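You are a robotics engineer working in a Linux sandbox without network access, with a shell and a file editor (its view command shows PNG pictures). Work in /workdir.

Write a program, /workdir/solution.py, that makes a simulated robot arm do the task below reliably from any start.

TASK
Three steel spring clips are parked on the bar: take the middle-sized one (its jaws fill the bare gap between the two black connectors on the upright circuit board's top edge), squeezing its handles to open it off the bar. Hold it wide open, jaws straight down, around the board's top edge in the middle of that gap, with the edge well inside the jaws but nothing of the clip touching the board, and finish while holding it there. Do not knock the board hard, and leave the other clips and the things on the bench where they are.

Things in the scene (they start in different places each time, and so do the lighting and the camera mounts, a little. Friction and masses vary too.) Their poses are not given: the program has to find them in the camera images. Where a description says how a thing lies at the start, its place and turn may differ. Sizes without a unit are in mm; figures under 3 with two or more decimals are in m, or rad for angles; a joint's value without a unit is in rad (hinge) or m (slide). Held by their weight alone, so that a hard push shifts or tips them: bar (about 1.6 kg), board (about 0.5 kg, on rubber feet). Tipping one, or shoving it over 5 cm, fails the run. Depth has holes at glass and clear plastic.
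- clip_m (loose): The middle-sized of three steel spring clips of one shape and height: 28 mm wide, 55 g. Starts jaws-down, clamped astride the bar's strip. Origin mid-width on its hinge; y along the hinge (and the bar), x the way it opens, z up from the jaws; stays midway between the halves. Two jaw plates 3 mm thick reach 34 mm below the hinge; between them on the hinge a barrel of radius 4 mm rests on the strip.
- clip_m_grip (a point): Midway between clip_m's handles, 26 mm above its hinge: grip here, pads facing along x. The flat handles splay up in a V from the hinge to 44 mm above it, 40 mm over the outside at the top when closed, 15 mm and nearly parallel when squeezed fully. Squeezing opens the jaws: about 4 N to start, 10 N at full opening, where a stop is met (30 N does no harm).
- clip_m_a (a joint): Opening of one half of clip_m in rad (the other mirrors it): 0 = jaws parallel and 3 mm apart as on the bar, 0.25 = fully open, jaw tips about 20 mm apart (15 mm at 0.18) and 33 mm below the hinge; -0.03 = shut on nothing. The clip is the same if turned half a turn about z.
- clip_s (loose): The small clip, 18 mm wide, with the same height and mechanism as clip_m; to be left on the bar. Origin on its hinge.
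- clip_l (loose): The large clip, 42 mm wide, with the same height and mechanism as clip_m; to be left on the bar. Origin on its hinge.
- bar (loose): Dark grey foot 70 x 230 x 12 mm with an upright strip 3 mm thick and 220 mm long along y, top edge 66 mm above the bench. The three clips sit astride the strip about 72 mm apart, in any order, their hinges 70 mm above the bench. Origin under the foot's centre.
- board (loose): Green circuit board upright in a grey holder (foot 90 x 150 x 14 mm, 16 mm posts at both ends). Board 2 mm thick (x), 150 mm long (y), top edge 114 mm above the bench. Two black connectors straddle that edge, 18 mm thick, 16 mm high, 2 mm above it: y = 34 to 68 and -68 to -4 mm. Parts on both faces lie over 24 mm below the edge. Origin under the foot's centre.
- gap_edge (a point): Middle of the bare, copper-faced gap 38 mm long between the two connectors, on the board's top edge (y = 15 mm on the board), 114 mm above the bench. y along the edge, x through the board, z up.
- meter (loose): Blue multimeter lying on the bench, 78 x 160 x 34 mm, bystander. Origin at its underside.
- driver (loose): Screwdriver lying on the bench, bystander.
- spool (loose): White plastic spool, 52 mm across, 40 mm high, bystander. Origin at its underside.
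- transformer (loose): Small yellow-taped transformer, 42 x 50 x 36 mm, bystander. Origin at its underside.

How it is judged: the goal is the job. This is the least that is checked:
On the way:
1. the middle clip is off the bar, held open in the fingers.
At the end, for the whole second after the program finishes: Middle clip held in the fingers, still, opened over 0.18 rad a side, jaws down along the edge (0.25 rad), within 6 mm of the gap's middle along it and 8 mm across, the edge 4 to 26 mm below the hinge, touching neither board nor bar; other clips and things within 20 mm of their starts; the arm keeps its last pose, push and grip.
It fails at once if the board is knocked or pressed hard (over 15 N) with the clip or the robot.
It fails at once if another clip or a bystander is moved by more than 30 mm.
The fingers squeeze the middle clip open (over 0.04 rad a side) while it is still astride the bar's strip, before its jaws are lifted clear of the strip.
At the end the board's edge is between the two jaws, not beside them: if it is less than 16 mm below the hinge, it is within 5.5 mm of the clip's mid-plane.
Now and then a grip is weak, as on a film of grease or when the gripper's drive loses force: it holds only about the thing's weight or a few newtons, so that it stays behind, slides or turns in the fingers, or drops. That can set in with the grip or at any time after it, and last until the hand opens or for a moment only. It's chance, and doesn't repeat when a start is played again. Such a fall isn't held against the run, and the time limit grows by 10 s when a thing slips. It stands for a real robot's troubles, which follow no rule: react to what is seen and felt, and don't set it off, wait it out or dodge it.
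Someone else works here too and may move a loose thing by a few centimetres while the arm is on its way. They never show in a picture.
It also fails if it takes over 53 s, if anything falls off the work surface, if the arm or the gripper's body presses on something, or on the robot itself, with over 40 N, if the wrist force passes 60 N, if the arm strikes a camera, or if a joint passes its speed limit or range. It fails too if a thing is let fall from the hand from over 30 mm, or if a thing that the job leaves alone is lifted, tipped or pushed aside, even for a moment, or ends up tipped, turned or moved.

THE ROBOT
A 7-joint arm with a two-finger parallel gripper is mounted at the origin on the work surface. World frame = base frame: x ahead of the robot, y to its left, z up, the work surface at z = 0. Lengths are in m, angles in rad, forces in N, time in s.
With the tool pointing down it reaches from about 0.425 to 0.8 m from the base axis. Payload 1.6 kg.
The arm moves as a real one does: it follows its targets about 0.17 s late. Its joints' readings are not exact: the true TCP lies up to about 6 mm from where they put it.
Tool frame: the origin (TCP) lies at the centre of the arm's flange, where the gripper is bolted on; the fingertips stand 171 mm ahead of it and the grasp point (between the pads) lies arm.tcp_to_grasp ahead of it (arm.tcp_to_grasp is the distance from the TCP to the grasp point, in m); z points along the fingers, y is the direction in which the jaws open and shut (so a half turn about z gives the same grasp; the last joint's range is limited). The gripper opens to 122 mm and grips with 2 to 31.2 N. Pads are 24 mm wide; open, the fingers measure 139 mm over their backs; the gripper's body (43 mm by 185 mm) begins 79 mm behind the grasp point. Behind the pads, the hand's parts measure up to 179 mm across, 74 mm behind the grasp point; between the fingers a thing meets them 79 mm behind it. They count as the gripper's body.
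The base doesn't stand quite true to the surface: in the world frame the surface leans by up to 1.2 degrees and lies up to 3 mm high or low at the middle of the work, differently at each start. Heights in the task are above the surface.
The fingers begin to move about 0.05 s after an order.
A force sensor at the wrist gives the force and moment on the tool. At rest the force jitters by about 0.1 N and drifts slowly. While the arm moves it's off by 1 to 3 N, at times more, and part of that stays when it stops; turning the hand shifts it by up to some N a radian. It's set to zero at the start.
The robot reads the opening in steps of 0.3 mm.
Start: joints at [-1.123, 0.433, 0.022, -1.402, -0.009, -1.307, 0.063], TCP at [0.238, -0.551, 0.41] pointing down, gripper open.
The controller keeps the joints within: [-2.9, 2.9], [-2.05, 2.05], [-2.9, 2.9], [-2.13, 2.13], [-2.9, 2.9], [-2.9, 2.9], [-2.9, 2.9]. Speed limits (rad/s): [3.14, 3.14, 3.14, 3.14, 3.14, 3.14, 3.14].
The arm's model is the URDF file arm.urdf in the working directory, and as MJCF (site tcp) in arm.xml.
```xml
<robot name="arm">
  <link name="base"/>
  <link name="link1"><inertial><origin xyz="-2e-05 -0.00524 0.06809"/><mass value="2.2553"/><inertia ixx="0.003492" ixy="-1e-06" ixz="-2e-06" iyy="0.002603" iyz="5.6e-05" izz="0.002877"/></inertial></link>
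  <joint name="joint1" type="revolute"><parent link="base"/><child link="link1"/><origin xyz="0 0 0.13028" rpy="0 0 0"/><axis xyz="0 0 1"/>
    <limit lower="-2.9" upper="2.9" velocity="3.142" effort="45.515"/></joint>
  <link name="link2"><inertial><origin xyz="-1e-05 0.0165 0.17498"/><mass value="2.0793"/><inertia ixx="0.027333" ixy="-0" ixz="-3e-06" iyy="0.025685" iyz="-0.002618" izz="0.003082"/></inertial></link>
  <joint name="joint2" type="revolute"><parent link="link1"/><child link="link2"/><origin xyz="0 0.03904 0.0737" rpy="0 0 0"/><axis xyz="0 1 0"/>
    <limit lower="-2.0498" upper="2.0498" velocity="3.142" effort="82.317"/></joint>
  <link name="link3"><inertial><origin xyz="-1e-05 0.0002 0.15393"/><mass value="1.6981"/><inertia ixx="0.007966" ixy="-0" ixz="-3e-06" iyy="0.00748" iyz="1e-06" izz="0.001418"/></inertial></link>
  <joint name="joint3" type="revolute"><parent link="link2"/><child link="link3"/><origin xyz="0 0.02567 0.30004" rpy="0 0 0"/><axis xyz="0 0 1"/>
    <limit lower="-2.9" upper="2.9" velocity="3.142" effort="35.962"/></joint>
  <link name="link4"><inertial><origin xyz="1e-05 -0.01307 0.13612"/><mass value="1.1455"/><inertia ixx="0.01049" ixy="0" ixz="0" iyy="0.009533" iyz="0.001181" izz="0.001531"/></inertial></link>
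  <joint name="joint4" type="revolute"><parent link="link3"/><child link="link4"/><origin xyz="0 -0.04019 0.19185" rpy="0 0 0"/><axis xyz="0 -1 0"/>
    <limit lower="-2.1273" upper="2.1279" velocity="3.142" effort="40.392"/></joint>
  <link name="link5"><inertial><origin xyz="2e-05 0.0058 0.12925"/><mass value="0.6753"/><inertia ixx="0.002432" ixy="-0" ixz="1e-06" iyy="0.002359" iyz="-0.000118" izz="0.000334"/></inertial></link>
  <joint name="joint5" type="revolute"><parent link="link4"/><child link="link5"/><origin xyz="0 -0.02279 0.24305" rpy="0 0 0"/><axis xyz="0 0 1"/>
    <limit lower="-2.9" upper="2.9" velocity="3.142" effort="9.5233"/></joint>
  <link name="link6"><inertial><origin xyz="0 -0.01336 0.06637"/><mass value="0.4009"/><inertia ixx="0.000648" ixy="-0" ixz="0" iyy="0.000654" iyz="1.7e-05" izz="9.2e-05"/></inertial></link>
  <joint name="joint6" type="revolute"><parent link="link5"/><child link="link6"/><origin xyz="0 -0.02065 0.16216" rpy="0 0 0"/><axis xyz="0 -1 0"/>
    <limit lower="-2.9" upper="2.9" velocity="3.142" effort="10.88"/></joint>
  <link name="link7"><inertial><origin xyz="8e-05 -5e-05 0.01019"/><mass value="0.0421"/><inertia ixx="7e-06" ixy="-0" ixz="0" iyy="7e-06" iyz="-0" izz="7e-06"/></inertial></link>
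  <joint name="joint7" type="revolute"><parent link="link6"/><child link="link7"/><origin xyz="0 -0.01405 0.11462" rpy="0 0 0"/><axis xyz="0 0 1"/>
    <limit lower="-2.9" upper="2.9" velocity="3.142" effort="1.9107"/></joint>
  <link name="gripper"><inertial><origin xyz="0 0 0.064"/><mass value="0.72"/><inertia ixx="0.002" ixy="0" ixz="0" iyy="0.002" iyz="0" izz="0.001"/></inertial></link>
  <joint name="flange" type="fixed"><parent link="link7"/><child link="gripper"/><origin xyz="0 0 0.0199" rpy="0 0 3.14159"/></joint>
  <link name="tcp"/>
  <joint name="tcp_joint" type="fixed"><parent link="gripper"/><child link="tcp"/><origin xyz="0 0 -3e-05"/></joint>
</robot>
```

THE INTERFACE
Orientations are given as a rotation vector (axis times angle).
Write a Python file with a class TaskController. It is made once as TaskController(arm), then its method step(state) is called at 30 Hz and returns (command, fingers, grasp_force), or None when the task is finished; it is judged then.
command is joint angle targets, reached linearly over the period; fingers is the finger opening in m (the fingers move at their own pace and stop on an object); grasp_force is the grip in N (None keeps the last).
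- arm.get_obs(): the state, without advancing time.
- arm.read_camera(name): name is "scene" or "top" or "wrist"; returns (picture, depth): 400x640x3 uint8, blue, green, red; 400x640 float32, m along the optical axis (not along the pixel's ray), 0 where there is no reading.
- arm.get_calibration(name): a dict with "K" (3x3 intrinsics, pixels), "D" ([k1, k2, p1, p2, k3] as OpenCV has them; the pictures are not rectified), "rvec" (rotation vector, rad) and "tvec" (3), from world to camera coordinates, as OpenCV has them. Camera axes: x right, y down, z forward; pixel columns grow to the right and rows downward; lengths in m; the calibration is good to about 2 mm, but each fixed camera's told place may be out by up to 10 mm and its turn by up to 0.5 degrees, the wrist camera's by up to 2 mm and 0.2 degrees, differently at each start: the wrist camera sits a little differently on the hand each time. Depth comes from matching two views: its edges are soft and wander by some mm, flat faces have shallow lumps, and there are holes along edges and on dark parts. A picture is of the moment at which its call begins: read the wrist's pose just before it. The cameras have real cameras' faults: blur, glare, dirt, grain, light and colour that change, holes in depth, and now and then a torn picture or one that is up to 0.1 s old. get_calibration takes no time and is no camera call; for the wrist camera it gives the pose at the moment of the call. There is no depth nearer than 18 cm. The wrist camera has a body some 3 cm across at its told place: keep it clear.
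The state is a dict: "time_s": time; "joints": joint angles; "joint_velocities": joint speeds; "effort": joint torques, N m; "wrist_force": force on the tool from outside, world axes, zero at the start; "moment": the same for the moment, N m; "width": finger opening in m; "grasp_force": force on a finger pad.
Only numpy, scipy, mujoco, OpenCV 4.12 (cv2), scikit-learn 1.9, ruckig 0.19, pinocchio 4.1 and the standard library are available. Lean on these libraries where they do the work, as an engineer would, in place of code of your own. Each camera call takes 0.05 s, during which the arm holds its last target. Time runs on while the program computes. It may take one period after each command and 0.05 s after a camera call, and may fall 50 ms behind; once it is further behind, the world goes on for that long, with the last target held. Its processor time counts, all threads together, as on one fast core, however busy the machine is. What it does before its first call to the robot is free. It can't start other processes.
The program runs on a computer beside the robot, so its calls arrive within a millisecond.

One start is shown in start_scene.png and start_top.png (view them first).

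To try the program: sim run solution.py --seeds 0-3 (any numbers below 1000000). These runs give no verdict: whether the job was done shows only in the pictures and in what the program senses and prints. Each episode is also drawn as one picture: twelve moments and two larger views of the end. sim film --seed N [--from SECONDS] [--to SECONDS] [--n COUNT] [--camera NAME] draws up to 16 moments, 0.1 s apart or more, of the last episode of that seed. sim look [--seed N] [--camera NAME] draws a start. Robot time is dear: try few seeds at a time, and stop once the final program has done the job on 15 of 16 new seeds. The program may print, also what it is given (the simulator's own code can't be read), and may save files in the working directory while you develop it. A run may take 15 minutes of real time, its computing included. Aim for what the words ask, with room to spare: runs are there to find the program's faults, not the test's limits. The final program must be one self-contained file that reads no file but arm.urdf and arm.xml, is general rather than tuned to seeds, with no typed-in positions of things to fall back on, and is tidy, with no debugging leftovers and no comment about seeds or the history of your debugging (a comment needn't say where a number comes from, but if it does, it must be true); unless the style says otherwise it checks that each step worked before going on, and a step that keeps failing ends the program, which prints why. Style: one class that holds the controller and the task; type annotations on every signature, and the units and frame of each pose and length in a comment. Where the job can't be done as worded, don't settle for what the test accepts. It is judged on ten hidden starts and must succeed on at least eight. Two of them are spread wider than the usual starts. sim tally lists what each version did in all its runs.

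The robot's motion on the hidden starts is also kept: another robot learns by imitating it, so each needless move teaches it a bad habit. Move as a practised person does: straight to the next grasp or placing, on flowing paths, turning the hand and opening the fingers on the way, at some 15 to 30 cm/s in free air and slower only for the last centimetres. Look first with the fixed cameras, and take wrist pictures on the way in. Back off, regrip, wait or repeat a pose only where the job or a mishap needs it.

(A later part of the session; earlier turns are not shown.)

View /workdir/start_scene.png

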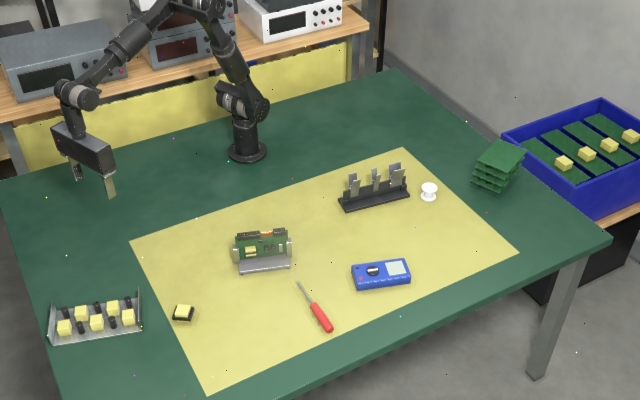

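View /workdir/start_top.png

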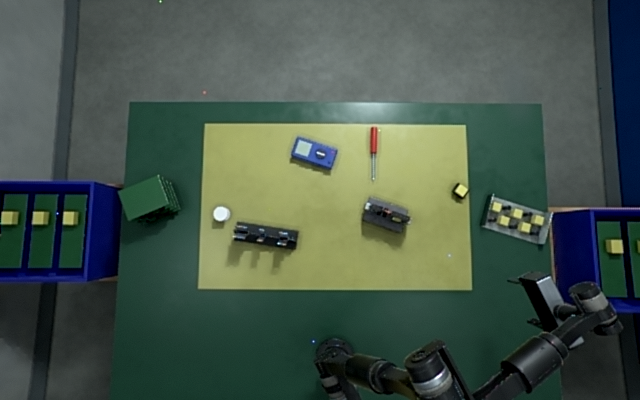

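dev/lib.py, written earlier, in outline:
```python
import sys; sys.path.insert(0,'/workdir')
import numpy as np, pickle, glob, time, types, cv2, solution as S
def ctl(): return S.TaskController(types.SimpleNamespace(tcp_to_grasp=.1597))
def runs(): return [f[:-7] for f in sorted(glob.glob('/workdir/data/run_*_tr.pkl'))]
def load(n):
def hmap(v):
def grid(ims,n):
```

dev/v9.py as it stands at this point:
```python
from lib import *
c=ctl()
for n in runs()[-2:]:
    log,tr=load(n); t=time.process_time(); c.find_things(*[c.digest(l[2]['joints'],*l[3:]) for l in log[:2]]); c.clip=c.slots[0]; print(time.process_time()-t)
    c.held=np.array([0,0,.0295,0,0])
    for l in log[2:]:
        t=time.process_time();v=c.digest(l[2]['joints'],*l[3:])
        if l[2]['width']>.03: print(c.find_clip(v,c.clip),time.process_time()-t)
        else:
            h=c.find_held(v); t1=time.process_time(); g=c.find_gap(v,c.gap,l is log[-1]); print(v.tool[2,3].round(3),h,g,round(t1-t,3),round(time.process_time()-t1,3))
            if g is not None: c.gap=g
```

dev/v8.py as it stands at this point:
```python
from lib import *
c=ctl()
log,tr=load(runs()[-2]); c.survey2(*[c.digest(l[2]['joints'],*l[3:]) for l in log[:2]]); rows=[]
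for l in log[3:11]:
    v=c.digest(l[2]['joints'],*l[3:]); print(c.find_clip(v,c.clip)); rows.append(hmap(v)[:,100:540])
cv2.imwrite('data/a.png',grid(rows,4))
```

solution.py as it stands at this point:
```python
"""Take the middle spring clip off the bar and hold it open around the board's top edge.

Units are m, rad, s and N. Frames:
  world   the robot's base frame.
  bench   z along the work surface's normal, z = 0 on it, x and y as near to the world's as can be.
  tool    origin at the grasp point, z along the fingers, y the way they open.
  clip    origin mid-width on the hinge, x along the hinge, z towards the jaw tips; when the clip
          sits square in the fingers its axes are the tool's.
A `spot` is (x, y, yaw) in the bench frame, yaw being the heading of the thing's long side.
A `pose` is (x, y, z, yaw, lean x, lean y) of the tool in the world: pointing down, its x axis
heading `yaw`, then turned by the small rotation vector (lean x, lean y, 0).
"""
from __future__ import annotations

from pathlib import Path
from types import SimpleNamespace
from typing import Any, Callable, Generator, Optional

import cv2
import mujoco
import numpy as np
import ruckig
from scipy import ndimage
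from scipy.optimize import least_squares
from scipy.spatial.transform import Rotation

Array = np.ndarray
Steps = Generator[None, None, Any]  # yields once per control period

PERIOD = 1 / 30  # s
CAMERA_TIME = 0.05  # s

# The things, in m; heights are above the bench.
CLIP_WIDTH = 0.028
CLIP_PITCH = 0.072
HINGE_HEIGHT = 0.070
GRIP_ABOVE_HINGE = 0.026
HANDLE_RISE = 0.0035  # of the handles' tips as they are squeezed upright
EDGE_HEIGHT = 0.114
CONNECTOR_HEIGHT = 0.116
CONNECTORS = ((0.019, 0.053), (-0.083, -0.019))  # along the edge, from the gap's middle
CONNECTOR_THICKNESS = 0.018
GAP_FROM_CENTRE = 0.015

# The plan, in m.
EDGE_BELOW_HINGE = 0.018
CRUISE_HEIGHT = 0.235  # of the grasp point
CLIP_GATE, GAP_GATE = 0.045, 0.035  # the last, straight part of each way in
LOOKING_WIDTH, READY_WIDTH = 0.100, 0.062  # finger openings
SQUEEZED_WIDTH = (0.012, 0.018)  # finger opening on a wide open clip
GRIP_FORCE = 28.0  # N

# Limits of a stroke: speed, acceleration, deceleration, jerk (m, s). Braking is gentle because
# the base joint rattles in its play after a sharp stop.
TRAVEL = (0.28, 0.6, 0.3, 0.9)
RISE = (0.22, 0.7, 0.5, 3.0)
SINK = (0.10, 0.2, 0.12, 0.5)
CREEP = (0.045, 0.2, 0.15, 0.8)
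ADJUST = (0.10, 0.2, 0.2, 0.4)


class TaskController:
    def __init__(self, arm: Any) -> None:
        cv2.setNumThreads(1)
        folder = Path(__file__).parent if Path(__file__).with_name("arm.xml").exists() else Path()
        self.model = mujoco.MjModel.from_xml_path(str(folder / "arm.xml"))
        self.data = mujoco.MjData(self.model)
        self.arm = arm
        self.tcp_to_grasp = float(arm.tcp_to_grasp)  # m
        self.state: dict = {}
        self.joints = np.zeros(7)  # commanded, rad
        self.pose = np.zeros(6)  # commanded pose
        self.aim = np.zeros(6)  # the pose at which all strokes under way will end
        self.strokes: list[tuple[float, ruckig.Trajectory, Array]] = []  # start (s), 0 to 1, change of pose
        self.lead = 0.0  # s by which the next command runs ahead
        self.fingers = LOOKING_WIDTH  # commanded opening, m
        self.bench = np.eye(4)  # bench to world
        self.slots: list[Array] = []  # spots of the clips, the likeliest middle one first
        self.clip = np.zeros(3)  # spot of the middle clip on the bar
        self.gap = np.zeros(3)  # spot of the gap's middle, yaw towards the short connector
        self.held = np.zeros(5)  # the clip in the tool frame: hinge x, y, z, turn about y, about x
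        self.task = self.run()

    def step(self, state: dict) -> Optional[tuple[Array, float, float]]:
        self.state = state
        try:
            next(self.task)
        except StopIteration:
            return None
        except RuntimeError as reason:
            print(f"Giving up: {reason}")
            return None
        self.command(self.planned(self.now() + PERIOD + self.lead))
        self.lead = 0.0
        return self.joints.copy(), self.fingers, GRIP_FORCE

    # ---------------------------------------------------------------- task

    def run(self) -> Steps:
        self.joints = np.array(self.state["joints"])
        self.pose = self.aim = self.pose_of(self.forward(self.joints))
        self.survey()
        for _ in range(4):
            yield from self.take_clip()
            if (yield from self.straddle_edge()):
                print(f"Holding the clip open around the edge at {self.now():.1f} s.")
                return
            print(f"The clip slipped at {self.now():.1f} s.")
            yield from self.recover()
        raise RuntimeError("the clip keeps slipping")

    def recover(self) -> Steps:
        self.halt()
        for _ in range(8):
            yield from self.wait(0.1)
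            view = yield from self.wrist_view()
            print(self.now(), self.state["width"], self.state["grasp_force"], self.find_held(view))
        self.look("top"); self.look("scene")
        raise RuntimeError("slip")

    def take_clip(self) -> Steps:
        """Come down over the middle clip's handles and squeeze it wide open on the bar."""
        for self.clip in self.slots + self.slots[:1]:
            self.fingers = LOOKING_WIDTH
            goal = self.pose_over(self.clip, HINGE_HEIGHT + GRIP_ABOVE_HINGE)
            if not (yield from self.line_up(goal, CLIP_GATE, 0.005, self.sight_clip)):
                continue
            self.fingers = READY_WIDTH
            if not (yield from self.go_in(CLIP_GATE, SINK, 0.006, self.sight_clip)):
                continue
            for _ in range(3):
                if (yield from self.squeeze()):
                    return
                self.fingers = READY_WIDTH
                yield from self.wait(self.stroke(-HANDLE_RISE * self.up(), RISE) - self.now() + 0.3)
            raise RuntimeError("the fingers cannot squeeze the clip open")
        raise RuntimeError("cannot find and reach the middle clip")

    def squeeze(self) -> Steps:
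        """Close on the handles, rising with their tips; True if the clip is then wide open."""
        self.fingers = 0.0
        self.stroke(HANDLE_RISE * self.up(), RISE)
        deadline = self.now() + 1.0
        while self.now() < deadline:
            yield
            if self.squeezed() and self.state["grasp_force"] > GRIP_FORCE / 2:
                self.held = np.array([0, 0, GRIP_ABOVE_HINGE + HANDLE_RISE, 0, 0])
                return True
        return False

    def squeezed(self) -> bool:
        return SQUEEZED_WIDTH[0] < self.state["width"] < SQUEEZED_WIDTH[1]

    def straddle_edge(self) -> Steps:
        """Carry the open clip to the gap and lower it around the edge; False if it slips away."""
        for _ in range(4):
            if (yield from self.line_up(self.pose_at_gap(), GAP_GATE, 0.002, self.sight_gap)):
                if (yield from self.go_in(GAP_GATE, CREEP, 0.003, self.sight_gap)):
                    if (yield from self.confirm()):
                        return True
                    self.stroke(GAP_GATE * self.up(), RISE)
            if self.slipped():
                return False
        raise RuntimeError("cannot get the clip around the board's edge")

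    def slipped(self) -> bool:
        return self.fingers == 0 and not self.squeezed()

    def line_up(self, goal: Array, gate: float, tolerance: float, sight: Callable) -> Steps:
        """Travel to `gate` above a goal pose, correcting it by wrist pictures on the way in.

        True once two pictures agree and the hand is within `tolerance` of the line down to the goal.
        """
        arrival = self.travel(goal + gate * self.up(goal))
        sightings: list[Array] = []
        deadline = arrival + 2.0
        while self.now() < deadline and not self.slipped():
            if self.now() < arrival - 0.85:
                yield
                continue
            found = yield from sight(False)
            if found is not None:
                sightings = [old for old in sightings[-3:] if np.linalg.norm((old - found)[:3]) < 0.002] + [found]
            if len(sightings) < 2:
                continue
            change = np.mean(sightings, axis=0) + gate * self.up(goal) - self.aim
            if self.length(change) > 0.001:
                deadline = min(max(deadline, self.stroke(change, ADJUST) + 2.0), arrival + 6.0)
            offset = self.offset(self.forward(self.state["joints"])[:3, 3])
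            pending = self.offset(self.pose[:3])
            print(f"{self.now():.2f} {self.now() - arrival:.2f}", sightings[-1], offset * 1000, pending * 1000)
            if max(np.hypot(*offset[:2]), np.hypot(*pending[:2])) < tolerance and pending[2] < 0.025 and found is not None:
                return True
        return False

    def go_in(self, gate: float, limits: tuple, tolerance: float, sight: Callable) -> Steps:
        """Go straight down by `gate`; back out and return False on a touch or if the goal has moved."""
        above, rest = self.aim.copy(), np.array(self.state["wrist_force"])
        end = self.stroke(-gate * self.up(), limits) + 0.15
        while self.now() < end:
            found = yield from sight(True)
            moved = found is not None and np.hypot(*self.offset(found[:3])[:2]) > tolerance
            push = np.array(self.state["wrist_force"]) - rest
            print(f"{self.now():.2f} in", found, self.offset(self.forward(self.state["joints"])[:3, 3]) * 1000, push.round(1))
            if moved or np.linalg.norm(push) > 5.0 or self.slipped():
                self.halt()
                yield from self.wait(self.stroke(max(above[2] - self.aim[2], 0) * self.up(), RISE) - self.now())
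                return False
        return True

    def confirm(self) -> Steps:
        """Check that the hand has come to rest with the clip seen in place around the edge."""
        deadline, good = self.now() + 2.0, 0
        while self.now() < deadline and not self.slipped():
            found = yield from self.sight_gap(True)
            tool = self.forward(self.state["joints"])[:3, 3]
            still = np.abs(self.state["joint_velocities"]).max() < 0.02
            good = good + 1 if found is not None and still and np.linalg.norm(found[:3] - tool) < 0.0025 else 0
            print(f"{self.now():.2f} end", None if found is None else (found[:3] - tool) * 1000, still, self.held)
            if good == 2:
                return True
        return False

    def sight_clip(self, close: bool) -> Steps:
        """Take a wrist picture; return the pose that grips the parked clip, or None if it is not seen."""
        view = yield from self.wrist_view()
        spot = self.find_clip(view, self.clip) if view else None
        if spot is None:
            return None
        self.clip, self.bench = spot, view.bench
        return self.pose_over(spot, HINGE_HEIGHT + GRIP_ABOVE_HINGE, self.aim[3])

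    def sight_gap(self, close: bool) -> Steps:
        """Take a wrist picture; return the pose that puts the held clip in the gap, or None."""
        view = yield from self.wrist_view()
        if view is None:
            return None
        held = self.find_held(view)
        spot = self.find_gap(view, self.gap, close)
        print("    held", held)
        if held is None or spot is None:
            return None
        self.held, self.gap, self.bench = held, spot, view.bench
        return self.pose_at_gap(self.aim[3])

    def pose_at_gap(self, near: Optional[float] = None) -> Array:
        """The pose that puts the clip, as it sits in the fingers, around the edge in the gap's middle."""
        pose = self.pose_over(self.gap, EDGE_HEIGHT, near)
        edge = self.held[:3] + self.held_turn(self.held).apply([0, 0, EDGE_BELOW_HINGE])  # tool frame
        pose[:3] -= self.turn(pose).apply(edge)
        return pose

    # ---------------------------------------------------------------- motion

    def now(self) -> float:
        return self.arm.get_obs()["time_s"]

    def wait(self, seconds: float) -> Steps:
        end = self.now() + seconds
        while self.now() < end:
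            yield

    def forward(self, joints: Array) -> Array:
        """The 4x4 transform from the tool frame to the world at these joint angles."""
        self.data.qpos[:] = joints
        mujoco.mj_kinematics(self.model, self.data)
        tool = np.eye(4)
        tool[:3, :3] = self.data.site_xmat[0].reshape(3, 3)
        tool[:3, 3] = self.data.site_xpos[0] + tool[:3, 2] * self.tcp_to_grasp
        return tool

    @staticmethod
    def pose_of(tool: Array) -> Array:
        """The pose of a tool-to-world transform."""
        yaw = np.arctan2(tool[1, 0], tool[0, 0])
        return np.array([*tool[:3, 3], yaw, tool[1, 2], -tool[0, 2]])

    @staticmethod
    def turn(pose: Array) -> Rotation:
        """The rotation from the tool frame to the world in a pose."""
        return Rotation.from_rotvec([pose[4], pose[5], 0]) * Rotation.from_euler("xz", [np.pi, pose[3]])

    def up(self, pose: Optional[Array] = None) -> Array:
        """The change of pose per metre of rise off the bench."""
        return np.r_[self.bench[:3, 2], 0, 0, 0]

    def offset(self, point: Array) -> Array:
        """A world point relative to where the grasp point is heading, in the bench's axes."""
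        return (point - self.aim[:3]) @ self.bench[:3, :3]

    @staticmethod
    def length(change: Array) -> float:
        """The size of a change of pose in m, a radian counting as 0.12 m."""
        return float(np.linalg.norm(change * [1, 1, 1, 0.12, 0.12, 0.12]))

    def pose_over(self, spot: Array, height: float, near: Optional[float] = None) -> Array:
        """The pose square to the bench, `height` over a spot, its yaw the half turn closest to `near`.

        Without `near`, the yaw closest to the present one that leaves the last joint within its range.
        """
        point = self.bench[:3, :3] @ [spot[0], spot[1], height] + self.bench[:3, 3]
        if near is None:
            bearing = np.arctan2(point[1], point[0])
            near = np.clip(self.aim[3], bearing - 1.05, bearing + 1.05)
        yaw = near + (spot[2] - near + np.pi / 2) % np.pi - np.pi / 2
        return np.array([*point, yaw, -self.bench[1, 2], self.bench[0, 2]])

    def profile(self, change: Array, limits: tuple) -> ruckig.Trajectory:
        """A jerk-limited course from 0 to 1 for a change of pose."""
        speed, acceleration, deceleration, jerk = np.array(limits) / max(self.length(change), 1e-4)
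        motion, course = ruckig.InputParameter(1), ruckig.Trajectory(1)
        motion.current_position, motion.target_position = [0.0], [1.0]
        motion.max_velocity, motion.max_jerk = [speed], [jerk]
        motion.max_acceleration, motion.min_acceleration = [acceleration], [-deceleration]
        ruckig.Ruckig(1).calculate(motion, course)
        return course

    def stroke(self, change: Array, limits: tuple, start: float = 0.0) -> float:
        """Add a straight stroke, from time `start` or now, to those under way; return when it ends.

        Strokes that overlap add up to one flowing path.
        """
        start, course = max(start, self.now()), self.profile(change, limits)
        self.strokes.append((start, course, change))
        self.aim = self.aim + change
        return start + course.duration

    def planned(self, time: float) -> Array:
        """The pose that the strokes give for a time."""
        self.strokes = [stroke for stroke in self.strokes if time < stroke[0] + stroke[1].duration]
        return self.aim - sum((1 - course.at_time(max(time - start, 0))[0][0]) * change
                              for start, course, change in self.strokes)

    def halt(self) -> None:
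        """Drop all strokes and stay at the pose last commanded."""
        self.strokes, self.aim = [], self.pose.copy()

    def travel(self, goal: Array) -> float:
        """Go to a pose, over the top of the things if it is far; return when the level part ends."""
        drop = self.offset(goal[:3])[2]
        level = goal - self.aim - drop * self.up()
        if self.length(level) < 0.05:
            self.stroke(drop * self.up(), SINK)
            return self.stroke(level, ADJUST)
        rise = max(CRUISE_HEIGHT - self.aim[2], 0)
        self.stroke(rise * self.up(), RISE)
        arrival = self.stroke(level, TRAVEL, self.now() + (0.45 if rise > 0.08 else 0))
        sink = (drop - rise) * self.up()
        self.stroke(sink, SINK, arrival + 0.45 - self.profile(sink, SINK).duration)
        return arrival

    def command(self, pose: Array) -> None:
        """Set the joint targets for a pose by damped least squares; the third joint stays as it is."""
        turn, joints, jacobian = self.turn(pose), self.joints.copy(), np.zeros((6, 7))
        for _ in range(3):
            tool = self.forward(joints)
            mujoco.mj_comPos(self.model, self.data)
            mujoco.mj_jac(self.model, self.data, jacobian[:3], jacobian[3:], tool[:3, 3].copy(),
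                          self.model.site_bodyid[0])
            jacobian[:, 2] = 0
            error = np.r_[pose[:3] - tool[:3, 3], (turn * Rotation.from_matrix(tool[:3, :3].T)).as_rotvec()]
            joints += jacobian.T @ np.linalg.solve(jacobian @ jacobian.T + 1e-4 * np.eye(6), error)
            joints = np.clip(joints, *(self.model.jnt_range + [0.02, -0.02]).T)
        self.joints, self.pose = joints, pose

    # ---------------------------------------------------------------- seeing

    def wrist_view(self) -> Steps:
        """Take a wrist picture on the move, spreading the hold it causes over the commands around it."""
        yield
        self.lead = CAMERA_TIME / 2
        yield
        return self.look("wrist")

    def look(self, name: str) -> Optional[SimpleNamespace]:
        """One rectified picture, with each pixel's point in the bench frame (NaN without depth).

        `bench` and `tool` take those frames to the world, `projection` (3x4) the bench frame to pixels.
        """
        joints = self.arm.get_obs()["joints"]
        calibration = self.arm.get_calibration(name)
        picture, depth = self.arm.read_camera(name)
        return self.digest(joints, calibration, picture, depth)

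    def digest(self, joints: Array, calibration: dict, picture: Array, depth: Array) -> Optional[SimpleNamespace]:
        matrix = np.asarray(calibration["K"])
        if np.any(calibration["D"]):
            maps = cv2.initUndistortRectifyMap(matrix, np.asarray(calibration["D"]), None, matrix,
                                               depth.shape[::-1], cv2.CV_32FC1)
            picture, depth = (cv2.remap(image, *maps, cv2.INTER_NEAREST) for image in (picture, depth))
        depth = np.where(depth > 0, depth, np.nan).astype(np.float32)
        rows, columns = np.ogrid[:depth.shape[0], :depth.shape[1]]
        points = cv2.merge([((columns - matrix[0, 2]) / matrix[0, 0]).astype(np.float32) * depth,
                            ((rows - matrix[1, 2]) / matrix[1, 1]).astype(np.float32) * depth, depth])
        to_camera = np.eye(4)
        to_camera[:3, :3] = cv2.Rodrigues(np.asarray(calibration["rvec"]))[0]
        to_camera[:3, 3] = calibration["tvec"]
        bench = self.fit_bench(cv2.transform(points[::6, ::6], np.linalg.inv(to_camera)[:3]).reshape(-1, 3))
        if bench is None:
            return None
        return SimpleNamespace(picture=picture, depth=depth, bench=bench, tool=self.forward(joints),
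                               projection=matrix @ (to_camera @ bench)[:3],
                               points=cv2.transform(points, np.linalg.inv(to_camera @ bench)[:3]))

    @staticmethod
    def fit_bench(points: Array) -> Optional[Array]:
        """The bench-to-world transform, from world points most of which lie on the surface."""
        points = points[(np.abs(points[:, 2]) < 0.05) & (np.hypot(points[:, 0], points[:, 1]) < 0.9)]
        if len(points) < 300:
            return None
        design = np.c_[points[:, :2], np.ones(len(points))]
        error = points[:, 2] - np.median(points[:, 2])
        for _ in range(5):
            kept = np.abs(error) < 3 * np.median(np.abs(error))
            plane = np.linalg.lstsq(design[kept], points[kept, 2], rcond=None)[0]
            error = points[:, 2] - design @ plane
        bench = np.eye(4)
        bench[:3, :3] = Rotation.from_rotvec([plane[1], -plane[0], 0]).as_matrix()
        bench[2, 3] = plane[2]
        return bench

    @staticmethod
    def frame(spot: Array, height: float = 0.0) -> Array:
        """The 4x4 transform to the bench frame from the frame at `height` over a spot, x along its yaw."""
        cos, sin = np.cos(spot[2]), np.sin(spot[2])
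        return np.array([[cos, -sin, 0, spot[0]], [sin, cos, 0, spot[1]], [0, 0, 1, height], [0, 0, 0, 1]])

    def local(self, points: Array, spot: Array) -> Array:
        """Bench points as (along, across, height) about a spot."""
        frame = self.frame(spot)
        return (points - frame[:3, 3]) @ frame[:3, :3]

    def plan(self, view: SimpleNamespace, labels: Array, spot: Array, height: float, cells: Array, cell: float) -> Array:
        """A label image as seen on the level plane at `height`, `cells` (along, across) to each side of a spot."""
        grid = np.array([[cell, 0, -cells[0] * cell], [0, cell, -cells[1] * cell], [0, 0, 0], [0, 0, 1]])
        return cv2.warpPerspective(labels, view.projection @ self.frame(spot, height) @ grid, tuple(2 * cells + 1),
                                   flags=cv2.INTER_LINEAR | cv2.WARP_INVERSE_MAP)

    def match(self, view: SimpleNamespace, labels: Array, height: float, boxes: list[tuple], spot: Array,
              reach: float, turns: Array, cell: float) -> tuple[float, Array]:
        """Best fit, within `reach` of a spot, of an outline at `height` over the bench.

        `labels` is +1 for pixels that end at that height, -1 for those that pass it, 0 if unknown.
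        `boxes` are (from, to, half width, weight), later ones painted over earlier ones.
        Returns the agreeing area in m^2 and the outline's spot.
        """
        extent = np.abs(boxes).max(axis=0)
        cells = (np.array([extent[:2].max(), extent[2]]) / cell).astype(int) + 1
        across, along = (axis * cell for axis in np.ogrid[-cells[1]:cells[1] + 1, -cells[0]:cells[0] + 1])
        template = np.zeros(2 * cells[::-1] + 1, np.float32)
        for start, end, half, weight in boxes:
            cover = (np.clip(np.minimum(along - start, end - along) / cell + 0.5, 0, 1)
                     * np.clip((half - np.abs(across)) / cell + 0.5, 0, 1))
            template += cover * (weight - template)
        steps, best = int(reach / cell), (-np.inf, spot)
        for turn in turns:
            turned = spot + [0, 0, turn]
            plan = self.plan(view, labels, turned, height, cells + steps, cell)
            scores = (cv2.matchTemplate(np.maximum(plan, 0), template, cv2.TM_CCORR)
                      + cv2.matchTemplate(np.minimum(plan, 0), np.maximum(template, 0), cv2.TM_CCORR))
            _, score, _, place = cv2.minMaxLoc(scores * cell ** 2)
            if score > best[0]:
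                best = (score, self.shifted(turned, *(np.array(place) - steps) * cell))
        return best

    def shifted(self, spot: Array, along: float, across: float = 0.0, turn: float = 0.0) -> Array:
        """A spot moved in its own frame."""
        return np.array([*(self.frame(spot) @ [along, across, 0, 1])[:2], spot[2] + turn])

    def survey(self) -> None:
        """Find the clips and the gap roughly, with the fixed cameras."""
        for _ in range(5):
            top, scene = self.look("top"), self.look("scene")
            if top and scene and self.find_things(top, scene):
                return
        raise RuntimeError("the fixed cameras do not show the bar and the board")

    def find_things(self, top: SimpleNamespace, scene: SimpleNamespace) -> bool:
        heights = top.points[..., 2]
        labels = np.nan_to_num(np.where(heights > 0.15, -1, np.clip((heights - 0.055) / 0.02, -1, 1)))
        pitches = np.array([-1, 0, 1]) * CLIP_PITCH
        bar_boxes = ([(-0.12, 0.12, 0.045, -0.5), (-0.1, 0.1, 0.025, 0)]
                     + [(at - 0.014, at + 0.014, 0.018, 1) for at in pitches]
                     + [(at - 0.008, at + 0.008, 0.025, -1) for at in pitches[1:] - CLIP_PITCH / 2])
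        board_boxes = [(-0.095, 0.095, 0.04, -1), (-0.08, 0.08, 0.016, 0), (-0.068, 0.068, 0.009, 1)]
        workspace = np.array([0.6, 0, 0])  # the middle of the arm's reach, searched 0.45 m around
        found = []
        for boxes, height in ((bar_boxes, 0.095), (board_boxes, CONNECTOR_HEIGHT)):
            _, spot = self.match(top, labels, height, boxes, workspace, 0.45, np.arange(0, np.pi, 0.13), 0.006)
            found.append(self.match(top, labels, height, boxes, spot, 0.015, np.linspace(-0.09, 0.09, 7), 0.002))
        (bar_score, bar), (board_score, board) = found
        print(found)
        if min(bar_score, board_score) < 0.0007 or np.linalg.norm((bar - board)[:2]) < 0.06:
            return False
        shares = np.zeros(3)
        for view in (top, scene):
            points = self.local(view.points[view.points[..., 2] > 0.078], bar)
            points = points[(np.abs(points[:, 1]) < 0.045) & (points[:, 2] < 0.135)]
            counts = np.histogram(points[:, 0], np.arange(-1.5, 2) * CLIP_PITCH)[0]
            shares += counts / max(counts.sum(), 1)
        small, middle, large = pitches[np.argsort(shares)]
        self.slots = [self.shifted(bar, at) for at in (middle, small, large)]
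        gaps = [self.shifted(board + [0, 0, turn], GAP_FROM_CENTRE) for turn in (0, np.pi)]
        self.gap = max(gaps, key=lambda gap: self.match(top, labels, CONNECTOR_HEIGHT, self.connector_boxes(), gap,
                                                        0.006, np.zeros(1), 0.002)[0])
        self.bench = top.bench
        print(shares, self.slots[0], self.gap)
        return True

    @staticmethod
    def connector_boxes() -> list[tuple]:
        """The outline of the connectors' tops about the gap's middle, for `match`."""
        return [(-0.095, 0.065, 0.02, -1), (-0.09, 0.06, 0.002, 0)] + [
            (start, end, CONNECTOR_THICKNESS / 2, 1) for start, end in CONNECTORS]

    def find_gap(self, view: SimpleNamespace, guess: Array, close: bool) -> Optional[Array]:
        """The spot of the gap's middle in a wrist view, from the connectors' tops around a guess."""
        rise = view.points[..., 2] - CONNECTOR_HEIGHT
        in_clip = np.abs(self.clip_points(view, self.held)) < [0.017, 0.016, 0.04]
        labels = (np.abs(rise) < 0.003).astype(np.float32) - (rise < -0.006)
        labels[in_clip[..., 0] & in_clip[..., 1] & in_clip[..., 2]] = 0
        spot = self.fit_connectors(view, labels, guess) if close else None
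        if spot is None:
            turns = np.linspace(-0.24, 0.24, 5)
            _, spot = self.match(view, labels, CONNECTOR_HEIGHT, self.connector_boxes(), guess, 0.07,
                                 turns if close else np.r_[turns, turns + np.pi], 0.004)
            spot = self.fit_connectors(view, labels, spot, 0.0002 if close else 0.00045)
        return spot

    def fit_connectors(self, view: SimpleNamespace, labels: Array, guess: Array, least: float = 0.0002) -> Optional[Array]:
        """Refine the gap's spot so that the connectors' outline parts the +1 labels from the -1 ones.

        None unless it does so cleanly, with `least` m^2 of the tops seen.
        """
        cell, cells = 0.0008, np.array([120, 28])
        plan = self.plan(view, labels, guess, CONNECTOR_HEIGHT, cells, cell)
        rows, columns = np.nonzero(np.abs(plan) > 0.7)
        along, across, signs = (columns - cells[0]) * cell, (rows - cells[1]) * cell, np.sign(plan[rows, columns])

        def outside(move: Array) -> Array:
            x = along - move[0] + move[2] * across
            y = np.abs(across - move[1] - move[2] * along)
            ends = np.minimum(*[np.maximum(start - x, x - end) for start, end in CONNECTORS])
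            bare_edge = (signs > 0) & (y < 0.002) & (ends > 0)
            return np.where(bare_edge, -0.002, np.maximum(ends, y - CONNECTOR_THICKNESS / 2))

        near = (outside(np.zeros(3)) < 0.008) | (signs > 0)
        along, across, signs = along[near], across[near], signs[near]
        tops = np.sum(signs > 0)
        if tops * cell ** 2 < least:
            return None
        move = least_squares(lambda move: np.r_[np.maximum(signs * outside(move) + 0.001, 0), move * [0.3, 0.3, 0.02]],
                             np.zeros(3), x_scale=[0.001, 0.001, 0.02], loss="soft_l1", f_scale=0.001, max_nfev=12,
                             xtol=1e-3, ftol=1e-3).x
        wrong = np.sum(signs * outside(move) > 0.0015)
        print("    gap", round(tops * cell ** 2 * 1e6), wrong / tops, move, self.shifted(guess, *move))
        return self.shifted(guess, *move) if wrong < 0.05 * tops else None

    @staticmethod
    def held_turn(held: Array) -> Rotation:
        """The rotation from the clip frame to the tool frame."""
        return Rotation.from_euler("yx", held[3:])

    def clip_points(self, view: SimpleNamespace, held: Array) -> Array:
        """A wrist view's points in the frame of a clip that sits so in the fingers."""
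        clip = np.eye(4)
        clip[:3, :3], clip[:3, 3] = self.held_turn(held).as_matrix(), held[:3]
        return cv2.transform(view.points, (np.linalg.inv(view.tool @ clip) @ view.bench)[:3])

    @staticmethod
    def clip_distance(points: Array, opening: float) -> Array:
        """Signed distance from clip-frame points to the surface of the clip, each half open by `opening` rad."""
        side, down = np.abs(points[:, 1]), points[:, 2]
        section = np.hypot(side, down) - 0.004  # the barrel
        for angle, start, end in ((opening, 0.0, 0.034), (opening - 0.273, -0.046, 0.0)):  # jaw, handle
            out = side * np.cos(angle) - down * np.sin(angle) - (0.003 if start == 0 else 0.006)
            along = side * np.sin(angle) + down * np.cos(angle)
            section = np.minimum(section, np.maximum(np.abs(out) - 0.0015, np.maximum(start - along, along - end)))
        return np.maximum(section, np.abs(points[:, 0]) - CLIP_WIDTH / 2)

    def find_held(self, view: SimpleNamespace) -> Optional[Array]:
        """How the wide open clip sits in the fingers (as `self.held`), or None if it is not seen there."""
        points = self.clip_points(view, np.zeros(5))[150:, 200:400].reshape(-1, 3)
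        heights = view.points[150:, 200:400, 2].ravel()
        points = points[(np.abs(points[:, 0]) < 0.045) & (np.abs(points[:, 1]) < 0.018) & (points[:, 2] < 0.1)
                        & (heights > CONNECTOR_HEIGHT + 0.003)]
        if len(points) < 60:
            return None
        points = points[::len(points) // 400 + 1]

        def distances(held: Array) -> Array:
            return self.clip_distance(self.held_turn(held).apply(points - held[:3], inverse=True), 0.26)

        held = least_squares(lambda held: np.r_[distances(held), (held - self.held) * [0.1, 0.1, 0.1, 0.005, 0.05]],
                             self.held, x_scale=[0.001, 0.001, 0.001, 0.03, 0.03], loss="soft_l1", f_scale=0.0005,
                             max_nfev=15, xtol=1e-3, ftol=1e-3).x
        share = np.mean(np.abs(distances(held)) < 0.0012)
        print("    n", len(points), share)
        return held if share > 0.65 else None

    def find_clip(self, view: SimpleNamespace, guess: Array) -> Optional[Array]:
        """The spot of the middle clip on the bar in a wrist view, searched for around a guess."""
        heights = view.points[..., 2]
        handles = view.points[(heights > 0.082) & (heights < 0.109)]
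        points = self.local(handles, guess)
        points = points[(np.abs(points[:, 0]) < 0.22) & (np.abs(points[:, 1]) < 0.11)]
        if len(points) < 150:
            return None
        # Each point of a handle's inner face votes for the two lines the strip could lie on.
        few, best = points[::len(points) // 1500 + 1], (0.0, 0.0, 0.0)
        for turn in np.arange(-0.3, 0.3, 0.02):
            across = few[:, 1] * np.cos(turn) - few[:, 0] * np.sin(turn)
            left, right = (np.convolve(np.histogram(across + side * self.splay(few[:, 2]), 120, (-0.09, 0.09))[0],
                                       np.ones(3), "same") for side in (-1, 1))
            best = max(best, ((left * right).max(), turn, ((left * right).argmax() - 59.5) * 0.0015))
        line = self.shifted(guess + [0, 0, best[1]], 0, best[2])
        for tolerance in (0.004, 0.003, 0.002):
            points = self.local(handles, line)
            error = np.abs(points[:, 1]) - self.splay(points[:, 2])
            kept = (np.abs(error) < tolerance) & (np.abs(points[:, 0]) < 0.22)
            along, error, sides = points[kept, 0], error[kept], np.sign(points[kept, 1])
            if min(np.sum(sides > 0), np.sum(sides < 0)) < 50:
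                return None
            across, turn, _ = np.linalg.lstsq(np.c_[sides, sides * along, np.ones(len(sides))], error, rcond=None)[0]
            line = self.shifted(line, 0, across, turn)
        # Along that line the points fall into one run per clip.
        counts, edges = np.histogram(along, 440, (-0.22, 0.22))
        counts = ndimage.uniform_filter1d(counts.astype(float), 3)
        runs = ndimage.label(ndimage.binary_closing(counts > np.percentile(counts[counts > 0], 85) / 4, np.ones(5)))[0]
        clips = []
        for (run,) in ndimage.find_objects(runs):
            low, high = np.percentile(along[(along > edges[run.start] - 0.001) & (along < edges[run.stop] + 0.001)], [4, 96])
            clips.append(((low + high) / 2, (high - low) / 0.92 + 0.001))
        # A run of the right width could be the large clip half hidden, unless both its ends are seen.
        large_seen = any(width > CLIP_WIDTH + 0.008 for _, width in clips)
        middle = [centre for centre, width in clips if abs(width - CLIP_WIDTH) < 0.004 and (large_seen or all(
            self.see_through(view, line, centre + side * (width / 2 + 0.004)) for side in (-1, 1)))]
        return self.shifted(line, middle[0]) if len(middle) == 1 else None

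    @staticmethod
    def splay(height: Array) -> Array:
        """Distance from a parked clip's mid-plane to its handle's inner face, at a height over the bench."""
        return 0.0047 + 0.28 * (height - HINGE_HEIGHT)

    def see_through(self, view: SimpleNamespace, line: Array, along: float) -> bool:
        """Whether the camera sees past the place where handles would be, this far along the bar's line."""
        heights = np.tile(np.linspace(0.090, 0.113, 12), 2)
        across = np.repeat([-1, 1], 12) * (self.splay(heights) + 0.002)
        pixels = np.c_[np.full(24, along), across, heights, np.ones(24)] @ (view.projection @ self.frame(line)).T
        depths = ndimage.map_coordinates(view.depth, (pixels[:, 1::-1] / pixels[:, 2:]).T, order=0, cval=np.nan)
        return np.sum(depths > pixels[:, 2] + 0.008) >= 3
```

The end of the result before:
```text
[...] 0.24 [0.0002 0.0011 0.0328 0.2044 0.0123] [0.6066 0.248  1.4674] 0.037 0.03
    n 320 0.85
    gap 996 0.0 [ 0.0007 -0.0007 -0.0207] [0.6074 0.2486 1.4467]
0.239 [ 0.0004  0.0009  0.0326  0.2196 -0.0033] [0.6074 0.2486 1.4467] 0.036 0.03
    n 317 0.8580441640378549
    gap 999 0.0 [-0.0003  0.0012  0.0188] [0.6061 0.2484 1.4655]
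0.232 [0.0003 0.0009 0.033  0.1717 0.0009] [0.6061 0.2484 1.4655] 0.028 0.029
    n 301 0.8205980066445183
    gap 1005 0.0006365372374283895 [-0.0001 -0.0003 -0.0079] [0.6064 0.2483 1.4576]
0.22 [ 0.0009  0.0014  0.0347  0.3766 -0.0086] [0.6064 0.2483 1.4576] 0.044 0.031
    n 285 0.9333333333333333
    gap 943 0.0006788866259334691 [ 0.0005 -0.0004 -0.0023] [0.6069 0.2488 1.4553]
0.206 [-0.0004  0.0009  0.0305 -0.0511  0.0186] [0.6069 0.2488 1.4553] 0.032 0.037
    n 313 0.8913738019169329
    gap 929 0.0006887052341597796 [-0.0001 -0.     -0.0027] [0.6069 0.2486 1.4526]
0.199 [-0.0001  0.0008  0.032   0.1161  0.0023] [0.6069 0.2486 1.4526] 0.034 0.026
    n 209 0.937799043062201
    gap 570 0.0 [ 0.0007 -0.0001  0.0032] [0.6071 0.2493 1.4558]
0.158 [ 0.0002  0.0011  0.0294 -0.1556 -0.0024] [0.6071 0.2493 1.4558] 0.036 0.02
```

```bash
cd /workdir; python3 - <<'E'
s=open('solution.py').read()
a=s.index('    @staticmethod\n    def held_turn'); b=s.index('    def find_clip(')
s=s[:a]+'''    @staticmethod
    def clip_frame(held: Array) -> Array:
        """The 4x4 transform from the clip frame to the tool frame for a clip that sits so in the fingers."""
        frame = np.eye(4)
        frame[:3, :3], frame[:3, 3] = Rotation.from_euler("y", held[3]).as_matrix(), held[:3]
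        return frame

    def clip_points(self, view: SimpleNamespace, held: Array) -> Array:
        """A wrist view's points in the frame of a clip that sits so in the fingers."""
        return cv2.transform(view.points, (np.linalg.inv(view.tool @ self.clip_frame(held)) @ view.bench)[:3])

    @staticmethod
    def clip_section(across: Array, down: Array, opening: float) -> Array:
        """Signed distance, in the clip frame's y and z, from the clip's cross-section, each half open by `opening` rad."""
        side = np.abs(across)
        distance = np.hypot(side, down) - 0.004  # the barrel
        for angle, middle, start, end in ((opening, 0.003, 0.0, 0.034), (opening - 0.273, 0.006, -0.046, 0.0)):
            out = side * np.cos(angle) - down * np.sin(angle) - middle  # the jaw, then the handle
            along = side * np.sin(angle) + down * np.cos(angle)
            distance = np.minimum(distance, np.maximum(np.abs(out) - 0.0015, np.maximum(start - along, along - end)))
        return distance

    def find_held(self, view: SimpleNamespace, close: bool) -> Optional[Array]:
        """How the wide open clip sits in the fingers (as `self.held`), or None if it is not seen there.

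        `close` to the board the jaws are among the connectors, and only a slide is looked for.
        """
        held = self.held.copy()
        points = self.clip_points(view, held)[view.points[..., 2] > CONNECTOR_HEIGHT + 0.003]
        points = points[(np.abs(points[:, 0]) < 0.035) & (np.abs(points[:, 1]) < 0.018) & (points[:, 2] < 0.065)]
        if len(points) < 60:
            return None
        # The jaws' ends that face the camera give the place along the hinge and the turn in the pads.
        layers = [points[np.abs(points[:, 2] - down) < 0.001] for down in np.arange(0.007, 0.06, 0.002)]
        front = np.array([np.percentile(layer, [50, 85], axis=0)[[0, 1], [2, 0]] for layer in layers if len(layer) > 7])
        if not close and len(front) >= 8:
            slope, start = theilslopes(front[:, 1], front[:, 0], method="joint")[:2]
            change = np.array([start - CLIP_WIDTH / 2, 0, 0, np.arctan(slope)])
            change[2] = change[0] * -slope + CLIP_WIDTH / 2 * slope * 0
            points = (points - change[:3]) @ self.clip_frame(change)[:3, :3]
            held = np.r_[(self.clip_frame(held) @ [*change[:3], 1])[:3], held[3] + change[3]]
        # The cross-section gives the rest; points on the end faces lie inside it, all others on it.
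        on_end = points[:, 0] > CLIP_WIDTH / 2 - 0.0015

        def misfit(move: Array) -> Array:
            distance = self.clip_section(points[:, 1] - move[0], points[:, 2] - move[1], 0.26)
            return np.where(on_end, np.maximum(distance + 0.0005, 0), distance)

        starts = [np.array([across, down]) for across in (-0.002, 0, 0.002) for down in np.arange(-0.004, 0.03, 0.002)]
        move = min(starts, key=lambda move: np.minimum(np.abs(misfit(move)), 0.002).sum())
        move = move + least_squares(lambda step: misfit(move + step), np.zeros(2), x_scale=0.001, loss="cauchy",
                                    f_scale=0.0005, max_nfev=10, xtol=1e-3, ftol=1e-3).x
        share = np.mean(np.abs(misfit(move)) < 0.0012)
        print("    n", len(points), round(share, 2))
        return np.r_[(self.clip_frame(held) @ [0, *move, 1])[:3], held[3]] if share > 0.7 else None

'''+s[b:]
s=s.replace("            change[2] = change[0] * -slope + CLIP_WIDTH / 2 * slope * 0\n","")
s=s.replace("from scipy.spatial.transform import Rotation\n","from scipy.spatial.transform import Rotation\nfrom scipy.stats import theilslopes\n")
s=s.replace("self.held = np.zeros(5)  # the clip in the tool frame: hinge x, y, z, turn about y, about x","self.held = np.zeros(4)  # the clip in the tool frame: its origin's x, y, z and its turn about y")
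s=s.replace("HANDLE_RISE, 0, 0])","HANDLE_RISE, 0])").replace("self.find_held(view))","self.find_held(view, False))").replace("held = self.find_held(view)","held = self.find_held(view, close)")
s=s.replace("edge = self.held[:3] + self.held_turn(self.held).apply([0, 0, EDGE_BELOW_HINGE])  # tool frame","edge = (self.clip_frame(self.held) @ [0, 0, EDGE_BELOW_HINGE, 1])[:3]  # tool frame")
open('solution.py','w').write(s)
E
cat > dev/v9.py <<'E'
from lib import *
c=ctl(); ims=[]
def overlay(l,v,h):
    im=cv2.resize(cv2.convertScaleAbs(l[4][190:380,240:370],alpha=110/l[4].mean()),None,fx=5,fy=5,interpolation=cv2.INTER_CUBIC)
    M=v.projection@np.linalg.inv(v.bench)@v.tool@c.clip_frame(h)
    for s in (-1,1):
      for x in (-.014,.014):
        for (o,d,a) in ((.0015,.034,.26),(.0045,.034,.26),(.0045,-.046,-.013),(.0075,-.046,-.013)):
            p=M@[x,s*(o*np.cos(a)+d*np.sin(a)),d*np.cos(a)-o*np.sin(a),1]; p=p[:2]/p[2]
            cv2.circle(im,(int((p[0]-240+.5)*5),int((p[1]-190+.5)*5)),2,(0,0,255),-1)
    return im
for n in runs()[-2:]:
    log,tr=load(n); c.held=np.array([0,0,.0295,0])
    for i,l in enumerate(log[2:]):
        t=time.process_time();v=c.digest(l[2]['joints'],*l[3:])
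        if l[2]['width']<.03:
            h=c.find_held(v,l is log[-1]); print(v.tool[2,3].round(3),h,time.process_time()-t)
            if h is not None:
                c.held=h
                if l is log[-10] or l is log[-1]: ims.append(overlay(l,v,h))
cv2.imwrite('data/a.png',grid(ims[-3:],3))
E
python3 dev/v9.py
```

View /workdir/data/a.png

```text
0.097 None 0.013748866999999887
    n 856 0.93
0.232 [-0.0008  0.0022  0.0301 -0.0474] 0.04321326800000014
    n 788 0.93
0.238 [-0.0011  0.0021  0.0303 -0.0376] 0.0418380009999999
    n 880 0.94
0.239 [-0.0009  0.002   0.0304 -0.0399] 0.03520153699999984
    n 916 0.92
0.239 [-0.001   0.0019  0.0304 -0.0414] 0.03907294499999958
    n 818 0.94
0.238 [-0.0012  0.0021  0.0304 -0.0293] 0.041399567000000026
    n 830 0.96
0.236 [-0.0014  0.0024  0.0303 -0.0142] 0.040080055000000225
    n 913 0.92
0.231 [-0.0008  0.0021  0.0304 -0.0413] 0.03752639699999971
    n 937 0.91
0.22 [-0.0008  0.002   0.0304 -0.0478] 0.038105657000000015
    n 921 0.93
0.208 [-0.001   0.002   0.0305 -0.0373] 0.03759890599999993
    n 380 0.92
0.158 [-0.001   0.0025  0.0303 -0.0373] 0.03715507699999998
0.1 None 0.012043455000000147
    n 916 0.95
0.236 [-0.0014  0.0004  0.0304 -0.0288] 0.0387683369999996
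    n 911 0.94
0.238 [-0.0012  0.0003  0.0303 -0.0384] 0.03795518600000003
    n 932 0.92
0.24 [-0.0014  0.0004  0.0305 -0.0192] 0.03874374799999991
    n 898 0.94
0.24 [-0.0009  0.0005  0.0304 -0.0485] 0.041055688000000146
    n 962 0.93
0.24 [-0.0011  0.0003  0.0304 -0.0387] 0.04109466900000003
    n 958 0.92
0.239 [-0.0014  0.0005  0.0305 -0.021 ] 0.03755570699999966
    n 948 0.93
0.232 [-0.0007  0.0004  0.0302 -0.0698] 0.03726317599999973
    n 895 0.91
0.22 [-0.0012  0.0005  0.0305 -0.0352] 0.0379948670000001
    n 854 0.92
0.206 [-0.0006  0.0004  0.0302 -0.0652] 0.041673348000000665
    n 938 0.93
0.199 [-0.0011  0.0004  0.0302 -0.0466] 0.04102088799999937
    n 418 0.94
0.158 [-0.0011  0.0009  0.0303 -0.0466] 0.03423530499999927
```

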